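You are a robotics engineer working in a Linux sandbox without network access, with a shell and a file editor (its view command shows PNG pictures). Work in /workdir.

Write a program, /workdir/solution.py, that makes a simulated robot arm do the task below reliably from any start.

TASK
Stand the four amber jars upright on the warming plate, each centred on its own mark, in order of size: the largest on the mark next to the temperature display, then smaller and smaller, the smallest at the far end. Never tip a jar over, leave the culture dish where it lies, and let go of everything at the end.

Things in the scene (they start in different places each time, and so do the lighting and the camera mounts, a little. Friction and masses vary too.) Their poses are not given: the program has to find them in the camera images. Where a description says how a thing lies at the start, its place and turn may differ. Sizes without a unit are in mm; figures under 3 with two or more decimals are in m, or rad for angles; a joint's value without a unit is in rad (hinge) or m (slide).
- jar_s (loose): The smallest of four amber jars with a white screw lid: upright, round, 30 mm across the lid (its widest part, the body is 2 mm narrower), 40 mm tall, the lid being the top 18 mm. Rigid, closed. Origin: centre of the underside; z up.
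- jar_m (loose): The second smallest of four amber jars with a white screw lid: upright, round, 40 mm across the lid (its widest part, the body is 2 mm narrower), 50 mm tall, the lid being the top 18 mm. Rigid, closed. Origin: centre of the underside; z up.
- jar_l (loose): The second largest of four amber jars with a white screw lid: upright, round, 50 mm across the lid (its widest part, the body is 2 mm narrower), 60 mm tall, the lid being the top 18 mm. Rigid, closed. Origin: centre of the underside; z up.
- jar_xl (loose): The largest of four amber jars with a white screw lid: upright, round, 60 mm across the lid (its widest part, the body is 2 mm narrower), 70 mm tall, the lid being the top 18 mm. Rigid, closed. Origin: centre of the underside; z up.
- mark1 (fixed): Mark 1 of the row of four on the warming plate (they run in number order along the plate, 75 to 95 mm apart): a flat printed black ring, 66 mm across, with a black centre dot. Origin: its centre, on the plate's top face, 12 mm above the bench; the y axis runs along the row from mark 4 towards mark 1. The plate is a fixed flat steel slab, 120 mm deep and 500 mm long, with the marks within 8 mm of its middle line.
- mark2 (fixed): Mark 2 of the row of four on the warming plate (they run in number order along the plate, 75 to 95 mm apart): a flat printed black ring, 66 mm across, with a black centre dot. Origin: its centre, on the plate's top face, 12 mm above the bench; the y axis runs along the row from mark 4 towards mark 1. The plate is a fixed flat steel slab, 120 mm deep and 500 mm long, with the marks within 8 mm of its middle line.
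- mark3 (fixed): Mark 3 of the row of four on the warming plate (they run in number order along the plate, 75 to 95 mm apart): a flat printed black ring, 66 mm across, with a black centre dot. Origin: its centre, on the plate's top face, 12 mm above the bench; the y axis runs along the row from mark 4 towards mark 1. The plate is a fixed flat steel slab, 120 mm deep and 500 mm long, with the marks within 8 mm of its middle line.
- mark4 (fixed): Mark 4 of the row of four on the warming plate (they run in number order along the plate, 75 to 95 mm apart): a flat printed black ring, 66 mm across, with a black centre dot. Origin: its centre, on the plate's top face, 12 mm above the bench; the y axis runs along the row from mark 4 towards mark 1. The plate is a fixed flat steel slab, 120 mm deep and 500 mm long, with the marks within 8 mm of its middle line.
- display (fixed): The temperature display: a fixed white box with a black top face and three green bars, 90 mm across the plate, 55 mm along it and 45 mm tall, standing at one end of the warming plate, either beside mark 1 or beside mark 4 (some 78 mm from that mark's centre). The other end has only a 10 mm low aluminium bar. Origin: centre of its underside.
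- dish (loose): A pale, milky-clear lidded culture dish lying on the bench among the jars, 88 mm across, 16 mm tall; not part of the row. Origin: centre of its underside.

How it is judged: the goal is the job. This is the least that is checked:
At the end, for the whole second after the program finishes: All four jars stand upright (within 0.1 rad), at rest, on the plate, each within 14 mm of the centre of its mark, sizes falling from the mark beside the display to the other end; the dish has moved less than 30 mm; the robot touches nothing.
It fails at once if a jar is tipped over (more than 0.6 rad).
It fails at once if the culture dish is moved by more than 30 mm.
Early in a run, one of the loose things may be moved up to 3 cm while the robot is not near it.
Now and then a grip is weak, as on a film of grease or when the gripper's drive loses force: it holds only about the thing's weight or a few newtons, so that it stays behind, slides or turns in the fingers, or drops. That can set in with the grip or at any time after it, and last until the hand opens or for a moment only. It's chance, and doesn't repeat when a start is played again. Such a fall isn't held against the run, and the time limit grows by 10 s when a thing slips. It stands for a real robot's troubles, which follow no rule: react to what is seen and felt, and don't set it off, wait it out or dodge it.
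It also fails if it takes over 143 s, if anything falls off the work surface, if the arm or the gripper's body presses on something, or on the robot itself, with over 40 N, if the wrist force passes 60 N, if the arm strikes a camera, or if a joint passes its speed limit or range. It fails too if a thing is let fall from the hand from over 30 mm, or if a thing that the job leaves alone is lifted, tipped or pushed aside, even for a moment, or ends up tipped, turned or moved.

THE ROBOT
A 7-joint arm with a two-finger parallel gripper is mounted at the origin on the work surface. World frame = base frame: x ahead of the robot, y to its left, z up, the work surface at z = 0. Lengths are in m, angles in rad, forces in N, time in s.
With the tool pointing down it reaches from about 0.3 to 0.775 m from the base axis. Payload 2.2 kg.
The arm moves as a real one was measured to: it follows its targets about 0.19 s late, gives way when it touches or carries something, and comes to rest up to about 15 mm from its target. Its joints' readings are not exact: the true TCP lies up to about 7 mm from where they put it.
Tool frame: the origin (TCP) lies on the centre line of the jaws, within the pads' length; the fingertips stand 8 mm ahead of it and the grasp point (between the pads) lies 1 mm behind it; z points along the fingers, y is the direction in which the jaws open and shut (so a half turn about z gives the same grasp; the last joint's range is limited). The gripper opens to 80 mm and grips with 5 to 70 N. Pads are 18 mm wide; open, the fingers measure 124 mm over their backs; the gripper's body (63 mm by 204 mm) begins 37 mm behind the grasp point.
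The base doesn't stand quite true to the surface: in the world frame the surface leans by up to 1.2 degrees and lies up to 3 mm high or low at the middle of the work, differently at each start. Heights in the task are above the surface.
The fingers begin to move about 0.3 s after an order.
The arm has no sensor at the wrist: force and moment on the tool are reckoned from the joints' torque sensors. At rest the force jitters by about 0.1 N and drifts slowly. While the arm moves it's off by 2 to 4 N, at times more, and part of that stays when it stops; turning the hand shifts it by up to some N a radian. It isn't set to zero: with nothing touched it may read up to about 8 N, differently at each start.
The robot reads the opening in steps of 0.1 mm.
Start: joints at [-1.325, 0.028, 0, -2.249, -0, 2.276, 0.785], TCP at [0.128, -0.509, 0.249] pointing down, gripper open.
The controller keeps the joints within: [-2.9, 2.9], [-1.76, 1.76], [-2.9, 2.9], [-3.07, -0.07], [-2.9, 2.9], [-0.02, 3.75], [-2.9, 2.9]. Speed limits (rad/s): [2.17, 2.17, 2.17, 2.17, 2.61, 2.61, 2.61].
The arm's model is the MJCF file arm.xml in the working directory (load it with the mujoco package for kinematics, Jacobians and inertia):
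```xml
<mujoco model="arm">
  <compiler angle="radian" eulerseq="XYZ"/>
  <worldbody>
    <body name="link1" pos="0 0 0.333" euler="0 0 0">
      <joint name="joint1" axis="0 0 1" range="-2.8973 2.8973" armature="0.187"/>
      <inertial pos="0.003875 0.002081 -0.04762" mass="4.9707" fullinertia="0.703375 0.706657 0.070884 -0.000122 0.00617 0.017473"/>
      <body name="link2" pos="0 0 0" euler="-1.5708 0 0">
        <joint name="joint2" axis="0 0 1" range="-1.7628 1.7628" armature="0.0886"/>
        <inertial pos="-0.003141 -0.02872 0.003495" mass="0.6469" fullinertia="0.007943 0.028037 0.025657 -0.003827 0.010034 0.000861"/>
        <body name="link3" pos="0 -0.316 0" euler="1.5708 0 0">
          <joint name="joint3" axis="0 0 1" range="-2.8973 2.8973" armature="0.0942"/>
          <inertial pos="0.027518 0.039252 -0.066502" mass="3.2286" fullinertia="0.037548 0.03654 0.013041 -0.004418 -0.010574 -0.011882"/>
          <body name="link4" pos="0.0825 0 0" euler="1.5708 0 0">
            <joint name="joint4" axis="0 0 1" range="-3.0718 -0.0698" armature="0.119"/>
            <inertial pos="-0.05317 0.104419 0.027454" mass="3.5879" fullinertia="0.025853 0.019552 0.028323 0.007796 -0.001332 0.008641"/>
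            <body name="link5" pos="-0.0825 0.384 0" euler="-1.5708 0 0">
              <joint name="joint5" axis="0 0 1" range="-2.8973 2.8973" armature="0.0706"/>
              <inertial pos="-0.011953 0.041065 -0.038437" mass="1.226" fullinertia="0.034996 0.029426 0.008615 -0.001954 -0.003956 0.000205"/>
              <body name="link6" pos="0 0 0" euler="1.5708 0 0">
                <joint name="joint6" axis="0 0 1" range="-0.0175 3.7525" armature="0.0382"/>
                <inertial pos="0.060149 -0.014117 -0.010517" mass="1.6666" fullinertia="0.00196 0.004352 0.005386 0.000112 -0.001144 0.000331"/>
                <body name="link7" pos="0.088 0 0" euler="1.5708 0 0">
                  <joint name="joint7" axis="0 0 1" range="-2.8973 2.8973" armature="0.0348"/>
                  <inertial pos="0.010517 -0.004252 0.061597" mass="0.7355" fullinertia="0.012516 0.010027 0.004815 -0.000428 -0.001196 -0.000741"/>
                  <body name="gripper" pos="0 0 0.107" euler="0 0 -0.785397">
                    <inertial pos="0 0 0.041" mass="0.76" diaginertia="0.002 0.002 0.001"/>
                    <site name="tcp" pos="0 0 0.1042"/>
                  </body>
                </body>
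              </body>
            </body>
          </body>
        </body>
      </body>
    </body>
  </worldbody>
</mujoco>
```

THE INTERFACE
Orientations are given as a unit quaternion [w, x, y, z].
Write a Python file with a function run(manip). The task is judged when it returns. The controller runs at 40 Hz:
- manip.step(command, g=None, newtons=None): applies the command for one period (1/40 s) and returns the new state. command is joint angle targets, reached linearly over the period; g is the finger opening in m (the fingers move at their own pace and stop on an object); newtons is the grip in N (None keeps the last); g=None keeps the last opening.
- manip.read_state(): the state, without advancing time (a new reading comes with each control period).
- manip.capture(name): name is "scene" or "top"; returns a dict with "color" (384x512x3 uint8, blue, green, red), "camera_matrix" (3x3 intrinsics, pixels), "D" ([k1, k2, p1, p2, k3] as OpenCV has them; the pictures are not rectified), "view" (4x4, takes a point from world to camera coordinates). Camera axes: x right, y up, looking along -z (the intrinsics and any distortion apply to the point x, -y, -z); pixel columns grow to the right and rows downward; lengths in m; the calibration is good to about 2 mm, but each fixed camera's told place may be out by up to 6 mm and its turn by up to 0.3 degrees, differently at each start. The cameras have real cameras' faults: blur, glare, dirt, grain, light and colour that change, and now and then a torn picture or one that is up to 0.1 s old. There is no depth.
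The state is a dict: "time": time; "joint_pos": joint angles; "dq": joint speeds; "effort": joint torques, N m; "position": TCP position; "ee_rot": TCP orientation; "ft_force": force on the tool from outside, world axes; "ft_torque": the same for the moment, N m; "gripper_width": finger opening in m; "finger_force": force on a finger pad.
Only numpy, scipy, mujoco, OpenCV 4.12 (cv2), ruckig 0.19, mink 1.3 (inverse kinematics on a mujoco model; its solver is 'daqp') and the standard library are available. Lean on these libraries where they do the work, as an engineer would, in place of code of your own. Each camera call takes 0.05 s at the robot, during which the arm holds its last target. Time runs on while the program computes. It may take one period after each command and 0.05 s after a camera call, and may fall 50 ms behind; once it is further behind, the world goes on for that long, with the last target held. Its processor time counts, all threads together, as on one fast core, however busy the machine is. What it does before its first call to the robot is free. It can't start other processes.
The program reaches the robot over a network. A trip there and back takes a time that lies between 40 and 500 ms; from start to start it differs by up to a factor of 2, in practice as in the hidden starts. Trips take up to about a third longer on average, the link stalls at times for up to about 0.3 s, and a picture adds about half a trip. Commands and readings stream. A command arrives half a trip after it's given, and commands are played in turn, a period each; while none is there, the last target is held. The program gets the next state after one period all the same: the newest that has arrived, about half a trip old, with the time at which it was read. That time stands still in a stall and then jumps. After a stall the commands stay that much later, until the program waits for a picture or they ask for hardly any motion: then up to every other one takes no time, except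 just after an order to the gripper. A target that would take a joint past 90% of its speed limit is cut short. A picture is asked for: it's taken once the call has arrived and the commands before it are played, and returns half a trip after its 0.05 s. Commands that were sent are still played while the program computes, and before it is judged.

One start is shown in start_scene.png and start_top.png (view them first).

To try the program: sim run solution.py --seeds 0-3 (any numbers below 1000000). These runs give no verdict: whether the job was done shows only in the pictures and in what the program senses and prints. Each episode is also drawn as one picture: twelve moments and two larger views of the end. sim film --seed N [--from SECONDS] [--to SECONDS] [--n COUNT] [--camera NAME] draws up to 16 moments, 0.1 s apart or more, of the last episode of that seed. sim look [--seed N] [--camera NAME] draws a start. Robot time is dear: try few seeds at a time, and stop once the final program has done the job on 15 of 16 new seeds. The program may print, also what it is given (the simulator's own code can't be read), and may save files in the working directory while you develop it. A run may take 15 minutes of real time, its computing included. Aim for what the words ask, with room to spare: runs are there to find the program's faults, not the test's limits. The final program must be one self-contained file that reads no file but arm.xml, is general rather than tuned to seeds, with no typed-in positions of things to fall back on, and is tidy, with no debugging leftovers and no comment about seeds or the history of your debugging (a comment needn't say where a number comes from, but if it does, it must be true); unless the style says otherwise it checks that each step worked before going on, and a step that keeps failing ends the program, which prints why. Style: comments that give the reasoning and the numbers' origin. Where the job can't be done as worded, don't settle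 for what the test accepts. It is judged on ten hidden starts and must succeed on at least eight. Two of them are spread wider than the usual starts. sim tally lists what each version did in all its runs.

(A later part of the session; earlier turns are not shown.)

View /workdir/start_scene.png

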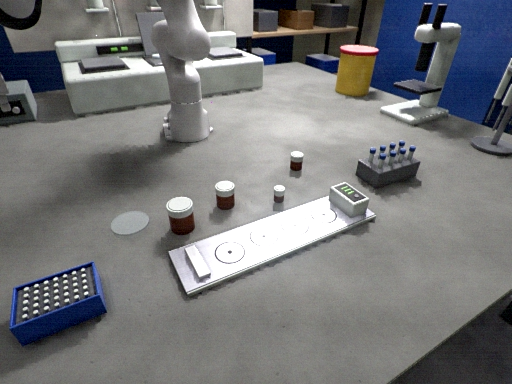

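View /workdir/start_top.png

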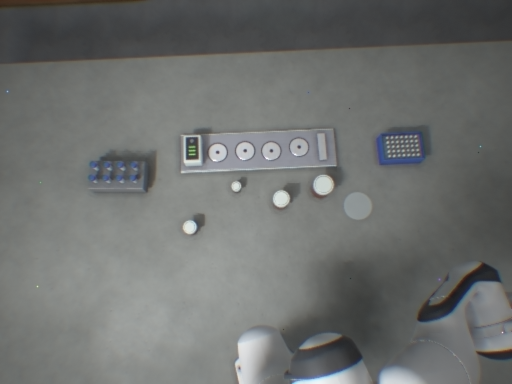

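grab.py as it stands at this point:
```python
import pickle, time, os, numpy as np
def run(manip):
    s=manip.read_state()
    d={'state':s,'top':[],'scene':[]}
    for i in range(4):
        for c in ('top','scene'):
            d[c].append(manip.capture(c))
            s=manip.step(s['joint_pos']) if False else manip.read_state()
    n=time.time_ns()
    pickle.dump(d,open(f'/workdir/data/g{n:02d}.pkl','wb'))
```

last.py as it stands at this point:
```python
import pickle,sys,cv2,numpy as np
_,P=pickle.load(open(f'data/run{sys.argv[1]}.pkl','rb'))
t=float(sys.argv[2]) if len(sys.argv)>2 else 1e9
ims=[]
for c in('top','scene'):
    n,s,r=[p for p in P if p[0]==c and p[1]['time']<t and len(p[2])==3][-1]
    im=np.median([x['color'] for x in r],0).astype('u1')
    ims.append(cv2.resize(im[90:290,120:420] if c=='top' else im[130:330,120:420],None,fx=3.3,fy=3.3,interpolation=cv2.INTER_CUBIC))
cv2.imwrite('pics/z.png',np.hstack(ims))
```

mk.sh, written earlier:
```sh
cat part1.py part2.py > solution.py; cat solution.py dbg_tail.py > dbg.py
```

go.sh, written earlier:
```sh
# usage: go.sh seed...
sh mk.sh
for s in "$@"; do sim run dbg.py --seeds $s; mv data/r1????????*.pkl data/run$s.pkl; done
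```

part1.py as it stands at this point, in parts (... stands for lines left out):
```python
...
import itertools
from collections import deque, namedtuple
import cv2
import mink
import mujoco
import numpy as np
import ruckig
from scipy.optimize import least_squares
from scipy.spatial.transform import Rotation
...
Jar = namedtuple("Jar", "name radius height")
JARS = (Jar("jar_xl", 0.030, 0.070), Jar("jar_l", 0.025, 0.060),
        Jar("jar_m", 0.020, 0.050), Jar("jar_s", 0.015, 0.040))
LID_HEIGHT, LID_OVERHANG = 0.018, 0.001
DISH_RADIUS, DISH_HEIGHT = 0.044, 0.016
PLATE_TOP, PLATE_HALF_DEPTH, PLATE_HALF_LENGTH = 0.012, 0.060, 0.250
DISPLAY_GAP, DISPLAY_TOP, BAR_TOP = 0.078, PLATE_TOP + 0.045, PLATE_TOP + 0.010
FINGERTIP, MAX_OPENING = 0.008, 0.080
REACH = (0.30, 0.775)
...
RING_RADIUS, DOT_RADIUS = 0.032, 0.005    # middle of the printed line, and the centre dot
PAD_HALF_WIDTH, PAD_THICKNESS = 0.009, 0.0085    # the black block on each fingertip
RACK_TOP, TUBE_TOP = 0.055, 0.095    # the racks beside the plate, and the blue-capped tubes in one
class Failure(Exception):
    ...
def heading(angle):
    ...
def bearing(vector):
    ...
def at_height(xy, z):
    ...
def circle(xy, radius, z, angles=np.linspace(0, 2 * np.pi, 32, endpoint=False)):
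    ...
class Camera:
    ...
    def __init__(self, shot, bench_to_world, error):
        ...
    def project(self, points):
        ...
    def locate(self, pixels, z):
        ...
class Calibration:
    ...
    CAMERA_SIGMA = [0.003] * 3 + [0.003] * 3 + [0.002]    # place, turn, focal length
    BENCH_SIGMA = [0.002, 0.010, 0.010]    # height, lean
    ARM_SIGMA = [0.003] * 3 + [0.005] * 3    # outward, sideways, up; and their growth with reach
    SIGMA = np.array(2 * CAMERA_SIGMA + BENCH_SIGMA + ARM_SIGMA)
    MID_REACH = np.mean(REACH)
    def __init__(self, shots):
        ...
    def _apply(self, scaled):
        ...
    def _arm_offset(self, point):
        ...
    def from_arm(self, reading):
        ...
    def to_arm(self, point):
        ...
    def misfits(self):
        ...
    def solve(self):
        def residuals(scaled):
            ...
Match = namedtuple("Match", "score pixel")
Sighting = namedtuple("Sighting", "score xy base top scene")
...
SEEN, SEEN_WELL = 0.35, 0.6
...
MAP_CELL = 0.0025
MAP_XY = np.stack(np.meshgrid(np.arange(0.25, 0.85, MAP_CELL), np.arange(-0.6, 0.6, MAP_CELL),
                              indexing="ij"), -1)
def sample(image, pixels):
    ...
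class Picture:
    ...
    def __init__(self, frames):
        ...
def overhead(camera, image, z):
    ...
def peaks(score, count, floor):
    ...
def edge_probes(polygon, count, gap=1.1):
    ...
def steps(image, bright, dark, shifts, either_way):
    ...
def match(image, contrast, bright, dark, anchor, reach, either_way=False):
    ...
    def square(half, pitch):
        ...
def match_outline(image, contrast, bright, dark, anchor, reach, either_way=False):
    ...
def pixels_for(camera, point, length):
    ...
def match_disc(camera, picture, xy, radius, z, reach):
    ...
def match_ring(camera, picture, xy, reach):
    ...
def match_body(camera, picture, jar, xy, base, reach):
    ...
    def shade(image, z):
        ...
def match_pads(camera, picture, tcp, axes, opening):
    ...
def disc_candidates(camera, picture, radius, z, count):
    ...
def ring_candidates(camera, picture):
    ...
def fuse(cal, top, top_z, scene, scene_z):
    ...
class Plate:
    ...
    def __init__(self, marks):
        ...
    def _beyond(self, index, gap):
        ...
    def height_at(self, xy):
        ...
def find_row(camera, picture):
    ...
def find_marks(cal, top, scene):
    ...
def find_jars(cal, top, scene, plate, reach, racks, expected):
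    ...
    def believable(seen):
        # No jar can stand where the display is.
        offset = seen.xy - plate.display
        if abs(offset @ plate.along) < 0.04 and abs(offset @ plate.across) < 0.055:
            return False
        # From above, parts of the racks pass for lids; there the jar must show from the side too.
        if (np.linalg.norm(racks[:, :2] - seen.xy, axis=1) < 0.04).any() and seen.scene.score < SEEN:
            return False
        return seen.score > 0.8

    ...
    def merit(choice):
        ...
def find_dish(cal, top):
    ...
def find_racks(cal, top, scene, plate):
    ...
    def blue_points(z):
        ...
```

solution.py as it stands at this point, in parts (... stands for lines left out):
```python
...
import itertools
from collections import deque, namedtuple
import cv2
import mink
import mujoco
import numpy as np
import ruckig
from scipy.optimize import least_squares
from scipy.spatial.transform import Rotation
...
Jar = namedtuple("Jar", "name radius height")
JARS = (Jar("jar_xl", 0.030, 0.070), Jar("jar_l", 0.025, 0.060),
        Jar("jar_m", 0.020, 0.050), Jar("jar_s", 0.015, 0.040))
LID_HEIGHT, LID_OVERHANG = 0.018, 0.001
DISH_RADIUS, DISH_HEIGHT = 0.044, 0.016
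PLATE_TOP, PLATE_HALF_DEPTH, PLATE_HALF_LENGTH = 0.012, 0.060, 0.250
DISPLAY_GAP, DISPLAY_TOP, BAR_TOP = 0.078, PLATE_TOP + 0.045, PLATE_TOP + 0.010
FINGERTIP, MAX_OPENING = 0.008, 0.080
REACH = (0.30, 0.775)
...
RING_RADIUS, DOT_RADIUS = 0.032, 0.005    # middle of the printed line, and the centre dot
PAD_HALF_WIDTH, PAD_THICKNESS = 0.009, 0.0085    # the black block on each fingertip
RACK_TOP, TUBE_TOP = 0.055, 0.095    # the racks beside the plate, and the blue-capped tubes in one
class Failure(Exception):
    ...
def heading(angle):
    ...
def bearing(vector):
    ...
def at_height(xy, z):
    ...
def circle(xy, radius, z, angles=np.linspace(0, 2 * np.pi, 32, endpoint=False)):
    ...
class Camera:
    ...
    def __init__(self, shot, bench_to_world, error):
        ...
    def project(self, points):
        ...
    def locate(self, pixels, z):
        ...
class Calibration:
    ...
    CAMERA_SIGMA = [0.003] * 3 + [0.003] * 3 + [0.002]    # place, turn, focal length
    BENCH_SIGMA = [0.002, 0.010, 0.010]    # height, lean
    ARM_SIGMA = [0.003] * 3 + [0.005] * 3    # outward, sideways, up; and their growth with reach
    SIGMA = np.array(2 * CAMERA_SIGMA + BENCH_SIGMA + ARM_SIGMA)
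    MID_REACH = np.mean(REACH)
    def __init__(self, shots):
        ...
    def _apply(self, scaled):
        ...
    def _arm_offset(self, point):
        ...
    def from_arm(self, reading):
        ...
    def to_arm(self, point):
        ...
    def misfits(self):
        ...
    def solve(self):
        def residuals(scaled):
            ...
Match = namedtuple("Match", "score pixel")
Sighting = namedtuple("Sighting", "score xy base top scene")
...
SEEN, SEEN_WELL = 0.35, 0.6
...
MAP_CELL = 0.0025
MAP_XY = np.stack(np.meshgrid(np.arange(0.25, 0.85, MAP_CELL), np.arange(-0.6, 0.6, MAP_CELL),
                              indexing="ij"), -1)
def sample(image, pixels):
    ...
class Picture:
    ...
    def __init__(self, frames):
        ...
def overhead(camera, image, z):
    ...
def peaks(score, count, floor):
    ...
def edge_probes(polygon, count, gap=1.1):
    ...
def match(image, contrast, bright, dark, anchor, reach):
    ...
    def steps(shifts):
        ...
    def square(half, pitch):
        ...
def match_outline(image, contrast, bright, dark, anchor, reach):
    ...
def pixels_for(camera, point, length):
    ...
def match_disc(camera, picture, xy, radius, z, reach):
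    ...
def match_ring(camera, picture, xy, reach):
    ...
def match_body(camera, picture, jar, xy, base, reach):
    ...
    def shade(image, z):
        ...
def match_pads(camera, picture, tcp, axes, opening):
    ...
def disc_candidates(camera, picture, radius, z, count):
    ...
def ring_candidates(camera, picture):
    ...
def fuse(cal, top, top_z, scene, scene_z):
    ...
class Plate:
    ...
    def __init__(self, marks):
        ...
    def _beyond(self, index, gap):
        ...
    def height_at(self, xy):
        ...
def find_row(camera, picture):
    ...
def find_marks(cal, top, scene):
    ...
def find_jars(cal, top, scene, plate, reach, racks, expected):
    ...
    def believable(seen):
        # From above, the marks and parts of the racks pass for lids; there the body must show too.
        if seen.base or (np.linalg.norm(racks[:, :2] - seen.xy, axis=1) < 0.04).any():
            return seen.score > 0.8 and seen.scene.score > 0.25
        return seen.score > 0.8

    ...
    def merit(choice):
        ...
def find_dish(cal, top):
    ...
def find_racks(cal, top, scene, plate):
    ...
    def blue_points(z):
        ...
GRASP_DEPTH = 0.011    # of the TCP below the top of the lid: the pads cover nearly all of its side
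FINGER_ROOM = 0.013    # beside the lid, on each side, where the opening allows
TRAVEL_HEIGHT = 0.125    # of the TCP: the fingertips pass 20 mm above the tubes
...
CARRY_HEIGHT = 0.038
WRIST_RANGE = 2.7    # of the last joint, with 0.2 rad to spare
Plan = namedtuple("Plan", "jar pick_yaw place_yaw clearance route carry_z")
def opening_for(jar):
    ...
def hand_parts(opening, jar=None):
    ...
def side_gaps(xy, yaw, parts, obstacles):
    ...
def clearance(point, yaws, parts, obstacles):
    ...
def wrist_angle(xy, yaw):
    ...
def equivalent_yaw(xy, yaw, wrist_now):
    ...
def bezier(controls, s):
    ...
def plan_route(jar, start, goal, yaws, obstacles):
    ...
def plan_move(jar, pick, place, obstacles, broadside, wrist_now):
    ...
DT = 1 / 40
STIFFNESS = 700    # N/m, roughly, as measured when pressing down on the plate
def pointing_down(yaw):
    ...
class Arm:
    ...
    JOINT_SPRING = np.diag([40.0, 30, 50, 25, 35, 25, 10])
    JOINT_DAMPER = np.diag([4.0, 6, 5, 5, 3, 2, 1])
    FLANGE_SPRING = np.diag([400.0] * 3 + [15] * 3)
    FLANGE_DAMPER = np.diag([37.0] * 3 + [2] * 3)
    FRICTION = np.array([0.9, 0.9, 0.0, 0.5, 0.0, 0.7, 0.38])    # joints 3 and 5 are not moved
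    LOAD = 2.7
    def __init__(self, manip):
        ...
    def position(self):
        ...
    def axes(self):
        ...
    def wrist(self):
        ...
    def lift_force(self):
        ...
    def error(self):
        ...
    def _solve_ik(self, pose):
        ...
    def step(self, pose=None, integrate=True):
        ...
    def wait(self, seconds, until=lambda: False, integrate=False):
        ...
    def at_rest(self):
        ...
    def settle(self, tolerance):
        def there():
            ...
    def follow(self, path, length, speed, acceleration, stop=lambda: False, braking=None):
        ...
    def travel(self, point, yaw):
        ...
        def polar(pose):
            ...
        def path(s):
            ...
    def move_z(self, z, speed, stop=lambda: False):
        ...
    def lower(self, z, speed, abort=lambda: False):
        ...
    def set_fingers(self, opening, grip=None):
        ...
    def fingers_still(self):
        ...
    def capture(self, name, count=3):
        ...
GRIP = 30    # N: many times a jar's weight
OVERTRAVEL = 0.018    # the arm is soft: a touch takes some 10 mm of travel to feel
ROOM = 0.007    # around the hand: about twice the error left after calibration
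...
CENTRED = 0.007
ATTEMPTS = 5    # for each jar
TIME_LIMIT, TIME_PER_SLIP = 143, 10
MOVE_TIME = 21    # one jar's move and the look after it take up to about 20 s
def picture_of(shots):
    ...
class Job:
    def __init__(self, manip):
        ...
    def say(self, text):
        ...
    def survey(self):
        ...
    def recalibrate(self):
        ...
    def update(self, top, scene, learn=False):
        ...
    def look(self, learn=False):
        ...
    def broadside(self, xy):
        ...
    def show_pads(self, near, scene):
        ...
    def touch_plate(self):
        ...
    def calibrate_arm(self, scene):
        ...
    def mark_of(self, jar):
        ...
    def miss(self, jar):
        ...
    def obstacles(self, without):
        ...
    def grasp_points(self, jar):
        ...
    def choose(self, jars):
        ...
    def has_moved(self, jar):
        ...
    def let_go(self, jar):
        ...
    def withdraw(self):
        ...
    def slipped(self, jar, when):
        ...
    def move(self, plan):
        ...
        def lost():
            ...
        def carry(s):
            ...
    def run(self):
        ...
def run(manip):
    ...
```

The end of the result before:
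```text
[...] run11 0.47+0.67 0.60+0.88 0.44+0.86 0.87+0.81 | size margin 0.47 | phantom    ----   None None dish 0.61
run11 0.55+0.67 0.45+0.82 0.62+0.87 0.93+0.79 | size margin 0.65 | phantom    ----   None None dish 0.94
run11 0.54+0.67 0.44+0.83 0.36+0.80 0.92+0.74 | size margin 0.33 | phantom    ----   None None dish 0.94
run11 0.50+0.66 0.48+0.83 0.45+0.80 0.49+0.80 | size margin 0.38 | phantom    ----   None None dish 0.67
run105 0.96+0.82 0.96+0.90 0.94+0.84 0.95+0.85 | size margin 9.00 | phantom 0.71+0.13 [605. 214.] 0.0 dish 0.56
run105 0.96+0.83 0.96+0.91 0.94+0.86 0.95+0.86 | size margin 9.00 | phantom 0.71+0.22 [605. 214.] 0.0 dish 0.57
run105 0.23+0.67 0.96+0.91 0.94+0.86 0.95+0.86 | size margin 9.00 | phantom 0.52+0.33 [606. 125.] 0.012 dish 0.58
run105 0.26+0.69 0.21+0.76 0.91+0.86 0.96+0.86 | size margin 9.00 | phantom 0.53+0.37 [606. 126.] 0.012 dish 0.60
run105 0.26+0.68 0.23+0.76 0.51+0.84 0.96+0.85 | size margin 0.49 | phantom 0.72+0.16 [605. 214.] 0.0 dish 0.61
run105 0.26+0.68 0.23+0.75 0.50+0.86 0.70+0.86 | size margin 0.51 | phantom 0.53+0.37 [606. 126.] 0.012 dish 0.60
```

```bash
cd /workdir; python - <<'E'
s=open('part1.py').read()
a=s.index('        # From above, parts of the racks pass'); b=s.index('        return seen.score > 0.8')
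s=s[:a]+'''        # From above, parts of the racks and of the plate's bright edge pass for lids; there the jar
        # must show from the side too.
        offset = seen.xy - plate.centre
        at_edge = (abs(abs(offset @ plate.across) - PLATE_HALF_DEPTH) < 0.02
                   and abs(offset @ plate.along) < PLATE_HALF_LENGTH)
        at_rack = (np.linalg.norm(racks[:, :2] - seen.xy, axis=1) < 0.04).any()
        if (at_edge or at_rack) and seen.scene.score < SEEN:
            return False
'''+s[b:]
open('part1.py','w').write(s)
E
sh mk.sh; python margins.py data/g*.pkl data/run*.pkl > m.txt; wc -l < m.txt; cut -d'|' -f1 m.txt | grep -c -e ----; cut -d'|' -f3 m.txt| grep -v -e ---- | sort -u | head -20; md5sum solution.py
sim run solution.py --seeds 3000-3003 | grep -v -e printed; sim run solution.py --seeds 3004-3007 | grep -v -e printed
```

```text
136
0
 phantom 0.28+0.55 [482. 356.] 0.0 dish 0.92
 phantom 0.36+0.44 [497.  56.] 0.012 dish 0.58
 phantom 0.53+0.37 [606. 126.] 0.012 dish 0.60
 phantom 0.54+0.28 [ 613. -217.] 0.012 dish 0.83
 phantom 0.54+0.28 [ 613. -217.] 0.012 dish 0.84
 phantom 0.55+0.26 [ 612. -217.] 0.012 dish 0.83
 phantom 0.55+0.26 [ 613. -217.] 0.012 dish 0.83
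 phantom 0.55+0.27 [ 612. -217.] 0.012 dish 0.84
 phantom 0.55+0.29 [628. 144.] 0.012 dish 0.94
 phantom 0.56+0.29 [628. 144.] 0.012 dish 0.94
 phantom 0.57+0.23 [683. 258.] 0.012 dish 0.81
66b333e414c5a0ee7b795b4077c083fc  solution.py
seed 3000: ran (100.23 s, 2.23 s of it while the program computed)
  peaks (forces smoothed over 0.04 s; joint_speed as a share of its limit): {'wrist_N': 6.33, 'joint_speed': 0.55}
      34.7 s  jar_xl: seen 3.3 mm from its mark
      51.6 s  jar_l: seen 2.2 mm from its mark
      62.5 s  jar_m: it slipped out of the fingers on lifting; seen 220.6 mm from its mark
      79.7 s  jar_m: seen 1.2 mm from its mark
      98.7 s  jar_s: seen 1.7 mm from its mark
      98.7 s  dish seen 0.0 mm from where it lay
      98.7 s  done; distances from the marks, largest jar first: 2.9, 2.4, 1.2, 1.7 mm
seed 3001: ran (88.11 s, 1.76 s of it while the program computed)
  peaks (forces smoothed over 0.04 s; joint_speed as a share of its limit): {'wrist_N': 9.17, 'joint_speed': 0.52}
      33.5 s  jar_l: seen 1.2 mm from its mark
      52.8 s  jar_m: seen 0.7 mm from its mark
      70.8 s  jar_xl: seen 1.0 mm from its mark
      86.5 s  jar_s: seen 2.6 mm from its mark
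      86.5 s  dish seen 0.0 mm from where it lay
      86.5 s  done; distances from the marks, largest jar first: 1.2, 1.3, 0.8, 2.6 mm
seed 3002: ran (88.74 s, 1.69 s of it while the program computed)
  peaks (forces smoothed over 0.04 s; joint_speed as a share of its limit): {'wrist_N': 10.3, 'joint_speed': 0.48}
      36.9 s  jar_xl: seen 0.8 mm from its mark
      52.9 s  jar_l: seen 1.6 mm from its mark
      70.0 s  jar_m: seen 2.0 mm from its mark
      87.2 s  jar_s: seen 1.8 mm from its mark
      87.2 s  dish seen 0.0 mm from where it lay
      87.2 s  done; distances from the marks, largest jar first: 1.2, 1.5, 2.1, 1.8 mm
seed 3003: ran (86.14 s, 1.88 s of it while the program computed)
  peaks (forces smoothed over 0.04 s; joint_speed as a share of its limit): {'wrist_N': 7.32, 'joint_speed': 0.56}
      35.2 s  jar_xl: seen 2.6 mm from its mark
      51.6 s  jar_l: seen 0.3 mm from its mark
      68.6 s  jar_m: seen 2.1 mm from its mark
      84.5 s  jar_s: seen 1.6 mm from its mark
      84.5 s  dish seen 1.3 mm from where it lay
      84.5 s  done; distances from the marks, largest jar first: 2.9, 0.2, 2.1, 1.6 mm
seed 3000 drawn, picture: /workdir/pics/film_49_3000.png
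seed 3001 drawn, picture: /workdir/pics/film_49_3001.png
seed 3002 drawn, picture: /workdir/pics/film_49_3002.png
seed 3003 drawn, picture: /workdir/pics/film_49_3003.png
4 run
seed 3004: ran (85.37 s, 1.76 s of it while the program computed)
  peaks (forces smoothed over 0.04 s; joint_speed as a share of its limit): {'wrist_N': 7.03, 'joint_speed': 0.49}
      34.5 s  jar_xl: seen 2.5 mm from its mark
      50.5 s  jar_l: seen 0.9 mm from its mark
      66.9 s  jar_m: seen 1.9 mm from its mark
      83.8 s  jar_s: seen 1.6 mm from its mark
      83.8 s  dish seen 0.3 mm from where it lay
      83.8 s  done; distances from the marks, largest jar first: 2.6, 1.0, 1.9, 1.6 mm
seed 3005: ran (8.33 s, 0.28 s of it while the program computed)
  peaks (forces smoothed over 0.04 s; joint_speed as a share of its limit): {'wrist_N': 0.05, 'joint_speed': 0.0}
       7.0 s  stopped: could not find the four marks and the display
seed 3006: ran (86.37 s, 1.78 s of it while the program computed)
  peaks (forces smoothed over 0.04 s; joint_speed as a share of its limit): {'wrist_N': 6.3, 'joint_speed': 0.47}
      34.6 s  jar_xl: seen 0.2 mm from its mark
      52.0 s  jar_l: seen 1.0 mm from its mark
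      66.4 s  jar_m: seen 2.0 mm from its mark
      84.8 s  jar_s: seen 1.8 mm from its mark
      84.8 s  dish seen 0.0 mm from where it lay
      84.8 s  done; distances from the marks, largest jar first: 0.5, 0.6, 1.8, 1.8 mm
seed 3007: ran (105.58 s, 2.38 s of it while the program computed)
  peaks (forces smoothed over 0.04 s; joint_speed as a share of its limit): {'wrist_N': 8.25, 'joint_speed': 0.6}
      35.6 s  jar_xl: seen 7.1 mm from its mark
      54.3 s  jar_l: seen 4.9 mm from its mark
      70.8 s  jar_m: seen 4.0 mm from its mark
      87.5 s  jar_s: seen 4.6 mm from its mark
     103.9 s  jar_xl: seen 5.5 mm from its mark
     103.9 s  dish seen 0.0 mm from where it lay
     103.9 s  done; distances from the marks, largest jar first: 5.5, 4.9, 4.0, 4.6 mm
seed 3004 drawn, picture: /workdir/pics/film_53_3004.png
seed 3005 drawn, picture: /workdir/pics/film_53_3005.png
seed 3006 drawn, picture: /workdir/pics/film_53_3006.png
seed 3007 drawn, picture: /workdir/pics/film_53_3007.png
4 run
```

```bash
cd /workdir; mkdir -p st; sed -i 's/range(4)/range(3)/' grab.py; for i in 3005 $(seq 4000 4059); do sim run grab.py --seeds $i >/dev/null; mv data/g1????????*.pkl st/s$i.pkl; done; sh go.sh 3007 | grep -v -e printed; python last.py 3007; cp pics/z.png pics/za.png; python - <<'E'
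import pickle,cv2,numpy as np
d=pickle.load(open('/workdir/st/s3005.pkl','rb'))
ims=[cv2.resize(np.median([x['color'] for x in d[c]],0).astype('u1')[a:a+200,120:420],None,fx=3.3,fy=3.3,interpolation=cv2.INTER_CUBIC) for c,a in(('top',70),('scene',130))]
cv2.imwrite('/workdir/pics/z.png',np.vstack([np.hstack(ims),cv2.imread('/workdir/pics/za.png')]))
E
cat > surv.py <<'E'
import pickle,sys,time
exec(open('solution.py').read())
np.set_printoptions(linewidth=220,suppress=True,precision=2)
class FA:
    wrist=.78; state={'time':0}
    def capture(s,n): return d[n][:3]
    def wait(s,t): pass
for f in sys.argv[1:]:
    d=pickle.load(open(f,'rb'))
    j=Job.__new__(Job);j.arm=FA();j.jars={};j.unseen=set(JARS);j.dish=None
    try: j.survey()
    except Failure as e: print(f,'FAIL',e);continue
    top,scene=picture_of(d['top'][:3]),picture_of(d['scene'][:3])
    fd=find_jars(j.cal,top,scene,j.plate,.008,j.racks,{})
    todo=[k for k in JARS if k in j.jars];cl=[];zz=[]
    while todo:
        try: p=j.choose(todo)
        except Failure as e: print('   ',e);break
        todo.remove(p.jar);cl.append(p.clearance*1e3);zz.append((p.carry_z-p.jar.height+GRASP_DEPTH)*1e3)
        j.jars[p.jar]=j.mark_of(p.jar),PLATE_TOP;j.arm.wrist=wrist_angle(p.route[-1],p.place_yaw)
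    print(f[3:-4],'marks %.2f %.2f'%tuple(np.array([[a.score,b.score] for a,b in j.mark_matches]).min(0)),' '.join('%.2f+%.2f'%(s.top.score,s.scene.score) if s else 'NONE' for s in fd.values()),'pairs',len(j.cal.pairs),'misfit %.1f'%abs(j.cal.misfits()).max(),'clear %.0f z %.0f'%(min(cl),max(zz)),'r %.3f'%np.linalg.norm(j.plate.marks,axis=1).max(),'nodish' if j.dish is None else '', 'tubes',int((j.racks[:,3]>.09).sum()))
E
python surv.py st/*.pkl
```

View /workdir/pics/z.png

```text
seed 3007: ran (106.75 s, 2.51 s of it while the program computed)
  peaks (forces smoothed over 0.04 s; joint_speed as a share of its limit): {'wrist_N': 8.72, 'joint_speed': 0.6}
              touch 37.2 above limit, err [-0.6  0.1 -1.1] w 9.9
      15.2 s  cal pads 3 misfit [ 0.3 -0.3 -0.1 -0.1 -0.2  0.6  0.2] arm [-2.6  1.4 -1.6  1.  -0.6 -2.6] maxprior 0.9
      18.0 s    plan jar_xl at [484.2  52.1] yaw -1.18->-1.44 clear 15 foot 38 dish [ 630.  -488.7]
              touch 15.7 above limit, err [-1.6 -1.3 -1.1] w 59.5
      35.6 s  jar_xl: seen 7.1 mm from its mark
      35.6 s    plan jar_l at [469.3 256.6] yaw -0.79->-0.79 clear 17 foot 38 dish [ 629.4 -488.7]
              touch 20.8 above limit, err [-1.4 -0.5 -1.2] w 49.1
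      54.3 s  jar_l: seen 4.9 mm from its mark
      54.3 s    plan jar_m at [ 440.4 -153.8] yaw -0.79->-1.31 clear 27 foot 38 dish [ 630.  -488.7]
              touch 10.4 above limit, err [-1.5 -0.9 -1.1] w 39.2
      71.3 s  jar_m: seen 4.4 mm from its mark
      71.3 s    plan jar_s at [533.  124.2] yaw -0.79->-1.44 clear 25 foot 38 dish [ 630.  -488.7]
              touch 25.0 above limit, err [-1.2 -0.  -1.2] w 29.2
      88.2 s  jar_s: seen 4.9 mm from its mark
      88.2 s    plan jar_xl at [667.5 214.3] yaw -1.31->-1.44 clear 15 foot 38 dish [ 630.  -488.7]
              touch 18.9 above limit, err [-1.5 -0.7 -1.1] w 59.5
     105.0 s  jar_xl: seen 5.5 mm from its mark
     105.0 s  dish seen 0.0 mm from where it lay
     105.0 s  done; distances from the marks, largest jar first: 5.5, 4.9, 4.0, 4.6 mm
    {'jar_xl': array([5.5, 0.3]), 'jar_l': array([-3.6,  3.3]), 'jar_m': array([ 2. , -3.5]), 'jar_s': array([-1.6,  4.4])}
seed 3007 drawn, picture: /workdir/pics/film_115_3007.png
1 run
st/s3005.pkl FAIL could not find the four marks and the display
s4000 marks 0.86 0.04 0.95+0.77 0.96+0.75 0.99+0.83 0.97+0.83 pairs 6 misfit 1.2 clear 15 z 38 r 0.677  tubes 95
s4001 marks 0.86 0.94 0.99+0.90 0.99+0.00 0.98+0.89 0.98+0.85 pairs 7 misfit 1.5 clear 15 z 38 r 0.633  tubes 102
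s4002 marks 0.97 0.80 0.99+0.91 0.98+0.91 0.99+0.88 0.99+0.86 pairs 8 misfit 1.0 clear 15 z 38 r 0.700  tubes 131
s4003 marks 0.83 0.68 0.93+0.89 0.98+0.72 0.99+0.79 0.99+0.84 pairs 8 misfit 1.3 clear 15 z 38 r 0.615  tubes 47
s4004 marks 0.91 0.84 0.96+0.89 0.99+0.87 0.99+0.88 0.99+0.86 pairs 8 misfit 0.7 clear 15 z 38 r 0.683  tubes 104
s4005 marks 0.92 0.77 0.98+0.86 0.97+0.69 0.94+0.79 0.98+0.79 pairs 8 misfit 0.9 clear 15 z 38 r 0.638  tubes 70
s4006 marks 0.62 0.44 0.83+0.63 0.79+0.85 0.89+0.75 0.97+0.68 pairs 7 misfit 1.1 clear 15 z 38 r 0.659  tubes 70
s4007 marks 0.91 0.70 0.97+0.88 0.98+0.84 0.99+0.91 0.97+0.86 pairs 8 misfit 1.5 clear 15 z 38 r 0.699  tubes 105
s4008 marks 0.86 0.95 0.95+0.89 0.97+0.84 0.99+0.88 0.98+0.87 pairs 8 misfit 0.5 clear 15 z 38 r 0.681  tubes 45
s4009 marks 0.84 0.66 0.99+0.89 0.99+0.93 0.99+0.00 0.99+0.89 pairs 7 misfit 1.0 clear 15 z 38 r 0.699  tubes 90
s4010 marks 0.89 0.65 0.94+0.70 0.97+0.56 0.99+0.62 0.98+0.68 pairs 7 misfit 1.1 clear 15 z 38 r 0.660  tubes 73
s4011 marks 0.91 0.99 0.99+0.87 0.92+0.89 0.99+0.88 0.99+0.84 pairs 8 misfit 0.8 clear 15 z 38 r 0.701  tubes 71
s4012 marks 1.00 0.76 0.98+0.87 0.99+0.90 0.98+0.88 0.99+0.88 pairs 8 misfit 1.0 clear 15 z 38 r 0.663  tubes 68
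s4013 marks 0.93 0.62 0.98+0.91 0.98+0.92 0.98+0.89 0.98+0.89 pairs 8 misfit 1.0 clear 15 z 38 r 0.650  tubes 84
s4014 marks 0.92 0.92 0.98+0.91 0.98+0.90 0.99+0.89 0.98+0.88 pairs 8 misfit 1.0 clear 15 z 38 r 0.646  tubes 71
s4015 marks 0.93 0.87 0.98+0.89 0.96+0.86 0.98+0.86 0.99+0.81 pairs 8 misfit 2.4 clear 15 z 38 r 0.670  tubes 79
s4016 marks 0.74 0.71 0.92+0.89 0.96+0.88 0.99+0.89 0.99+0.89 pairs 8 misfit 0.9 clear 15 z 38 r 0.678  tubes 63
s4017 marks 0.79 0.84 0.98+0.88 0.98+0.84 0.97+0.86 0.98+0.12 pairs 7 misfit 1.2 clear 15 z 38 r 0.702  tubes 61
s4018 marks 0.89 0.61 0.91+0.82 0.78+0.83 0.97+0.84 0.94+0.79 pairs 8 misfit 1.3 clear 15 z 42 r 0.700  tubes 78
s4019 marks 0.97 0.53 0.96+0.87 0.79+0.83 0.97+0.85 0.98+0.75 pairs 7 misfit 0.7 clear 15 z 53 r 0.648  tubes 58
s4020 marks 0.77 0.73 0.99+0.89 0.99+0.90 0.99+0.87 0.99+0.87 pairs 8 misfit 0.9 clear 15 z 38 r 0.676  tubes 69
s4021 marks 0.90 0.81 0.98+0.68 0.99+0.75 0.99+0.65 0.97+0.83 pairs 8 misfit 0.8 clear 15 z 38 r 0.601  tubes 59
s4022 marks 0.22 0.93 0.98+0.92 0.99+0.92 0.98+0.90 0.98+0.87 pairs 5 misfit 1.0 clear 15 z 38 r 0.703  tubes 60
s4023 marks 0.92 0.91 0.99+0.89 0.98+0.90 0.99+0.91 0.98+0.88 pairs 8 misfit 1.3 clear 15 z 38 r 0.722  tubes 99
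s4024 marks 0.74 0.91 0.86+0.89 0.98+0.80 0.94+0.88 0.99+0.85 pairs 8 misfit 1.4 clear 15 z 38 r 0.681  tubes 63
s4025 marks 0.96 0.78 0.98+0.85 0.98+0.92 0.98+0.89 0.98+0.86 pairs 8 misfit 1.2 clear 15 z 38 r 0.699  tubes 69
s4026 marks 0.95 0.59 0.99+0.92 0.99+0.91 0.99+0.91 0.99+0.88 pairs 7 misfit 0.9 clear 15 z 38 r 0.713  tubes 80
s4027 marks 0.89 0.64 0.99+0.93 0.98+0.92 0.99+0.91 0.99+0.90 pairs 8 misfit 0.8 clear 15 z 38 r 0.721  tubes 68
s4028 marks 0.98 0.63 0.96+0.86 0.99+0.90 0.99+0.89 0.99+0.89 pairs 8 misfit 0.8 clear 15 z 38 r 0.698  tubes 80
s4029 marks 0.90 0.83 0.96+0.78 0.97+0.82 0.97+0.76 0.97+0.76 pairs 8 misfit 0.9 clear 15 z 38 r 0.684  tubes 86
s4030 marks 0.90 0.69 0.98+0.83 0.98+0.86 0.98+0.86 0.98+0.87 pairs 8 misfit 1.1 clear 15 z 38 r 0.676  tubes 100
s4031 marks 0.96 0.77 0.98+0.87 0.97+0.85 0.79+0.73 0.93+0.84 pairs 8 misfit 1.3 clear 15 z 38 r 0.690  tubes 68
s4032 marks 0.67 0.79 0.98+0.92 0.98+0.90 0.96+0.90 0.98+0.88 pairs 8 misfit 0.7 clear 15 z 38 r 0.668  tubes 61
s4033 marks 0.92 0.90 0.97+0.78 0.86+0.75 0.96+0.85 0.88+0.84 pairs 8 misfit 1.0 clear 15 z 38 r 0.660  tubes 79
s4034 marks 0.88 0.93 0.99+0.90 0.99+0.91 0.99+0.90 0.99+0.88 pairs 8 misfit 0.9 clear 15 z 38 r 0.719  tubes 87
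s4035 marks 0.97 0.96 0.93+0.89 0.99+0.87 0.97+0.86 0.99+0.83 pairs 8 misfit 1.4 clear 15 z 38 r 0.608  tubes 105
s4036 marks 0.99 0.78 0.99+0.91 0.99+0.90 0.99+0.88 0.99+0.87 pairs 8 misfit 0.9 clear 15 z 38 r 0.686  tubes 72
s4037 marks 0.89 0.78 0.96+0.90 0.96+0.88 0.98+0.87 0.98+0.88 pairs 8 misfit 1.1 clear 15 z 38 r 0.705  tubes 82
s4038 marks 0.94 0.98 0.97+0.89 0.97+0.91 0.98+0.91 0.99+0.83 pairs 8 misfit 1.0 clear 15 z 38 r 0.714  tubes 67
s4039 marks 0.69 0.60 0.98+0.62 0.97+0.63 0.99+0.77 0.98+0.61 pairs 8 misfit 0.7 clear 15 z 38 r 0.675  tubes 69
s4040 marks 1.00 0.95 0.98+0.88 0.98+0.88 0.98+0.89 0.98+0.83 pairs 8 misfit 0.8 clear 15 z 38 r 0.687  tubes 108
s4041 marks 0.95 0.94 0.99+0.88 0.99+0.87 0.99+0.90 0.99+0.87 pairs 8 misfit 1.1 clear 15 z 38 r 0.686  tubes 92
s4042 marks 0.90 0.62 0.98+0.88 0.89+0.89 0.98+0.89 0.98+0.84 pairs 8 misfit 1.9 clear 15 z 38 r 0.708  tubes 58
s4043 marks 0.88 0.81 0.96+0.76 0.95+0.84 0.99+0.84 0.98+0.85 pairs 8 misfit 1.2 clear 15 z 38 r 0.708  tubes 63
s4044 marks 0.98 0.80 0.99+0.91 0.99+0.91 0.99+0.89 0.98+0.92 pairs 8 misfit 0.6 clear 15 z 38 r 0.657  tubes 80
s4045 marks 0.64 0.67 0.98+0.92 0.99+0.90 0.98+0.89 0.98+0.87 pairs 8 misfit 1.4 clear 15 z 38 r 0.688  tubes 53
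s4046 marks 0.90 0.58 0.98+0.88 0.98+0.88 0.98+0.90 0.98+0.88 pairs 7 misfit 1.0 clear 15 z 38 r 0.673  tubes 49
s4047 marks 0.54 0.98 0.98+0.79 0.99+0.90 0.98+0.90 0.99+0.86 pairs 6 misfit 0.9 clear 15 z 38 r 0.702  tubes 75
s4048 marks 0.69 0.62 0.89+0.85 0.87+0.87 0.99+0.87 0.99+0.84 pairs 8 misfit 1.7 clear 15 z 38 r 0.688  tubes 76
s4049 marks 0.92 0.56 0.99+0.94 0.99+0.93 0.99+0.90 0.99+0.89 pairs 7 misfit 1.0 clear 15 z 38 r 0.658  tubes 64
s4050 marks 0.91 0.64 0.99+0.82 0.99+0.91 0.99+0.89 0.99+0.06 pairs 7 misfit 1.2 clear 15 z 42 r 0.604  tubes 83
s4051 marks 0.96 0.87 0.98+0.89 0.98+0.89 0.99+0.89 0.97+0.86 pairs 8 misfit 0.9 clear 15 z 38 r 0.663  tubes 26
s4052 marks 0.94 0.93 0.94+0.88 0.99+0.87 0.98+0.87 0.98+0.76 pairs 8 misfit 1.3 clear 15 z 38 r 0.695  tubes 64
s4053 marks 0.82 0.53 0.76+0.88 0.85+0.85 0.97+0.82 0.97+0.82 pairs 7 misfit 1.0 clear 15 z 38 r 0.681  tubes 80
s4054 marks 0.88 0.67 0.96+0.88 0.96+0.84 0.92+0.71 0.97+0.82 pairs 8 misfit 1.8 clear 15 z 38 r 0.618  tubes 51
s4055 marks 0.95 0.71 0.99+0.89 0.97+0.88 0.99+0.88 0.99+0.87 pairs 8 misfit 0.9 clear 15 z 38 r 0.587  tubes 82
s4056 marks 0.88 0.87 0.61+0.87 0.51+0.88 0.77+0.86 0.61+0.84 pairs 7 misfit 1.0 clear 15 z 38 r 0.712  tubes 38
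s4057 marks 0.86 0.46 0.88+0.82 0.98+0.88 0.99+0.89 0.98+0.87 pairs 7 misfit 0.8 clear 15 z 38 r 0.586  tubes 59
s4058 marks 0.83 0.58 0.99+0.87 0.98+0.85 0.99+0.85 0.99+0.83 pairs 7 misfit 0.8 clear 15 z 38 r 0.637  tubes 46
s4059 marks 0.69 0.58 0.99+0.56 0.90+0.59 0.99+0.56 0.99+0.29 pairs 3 misfit 0.7 clear 15 z 38 r 0.615  tubes 74
```

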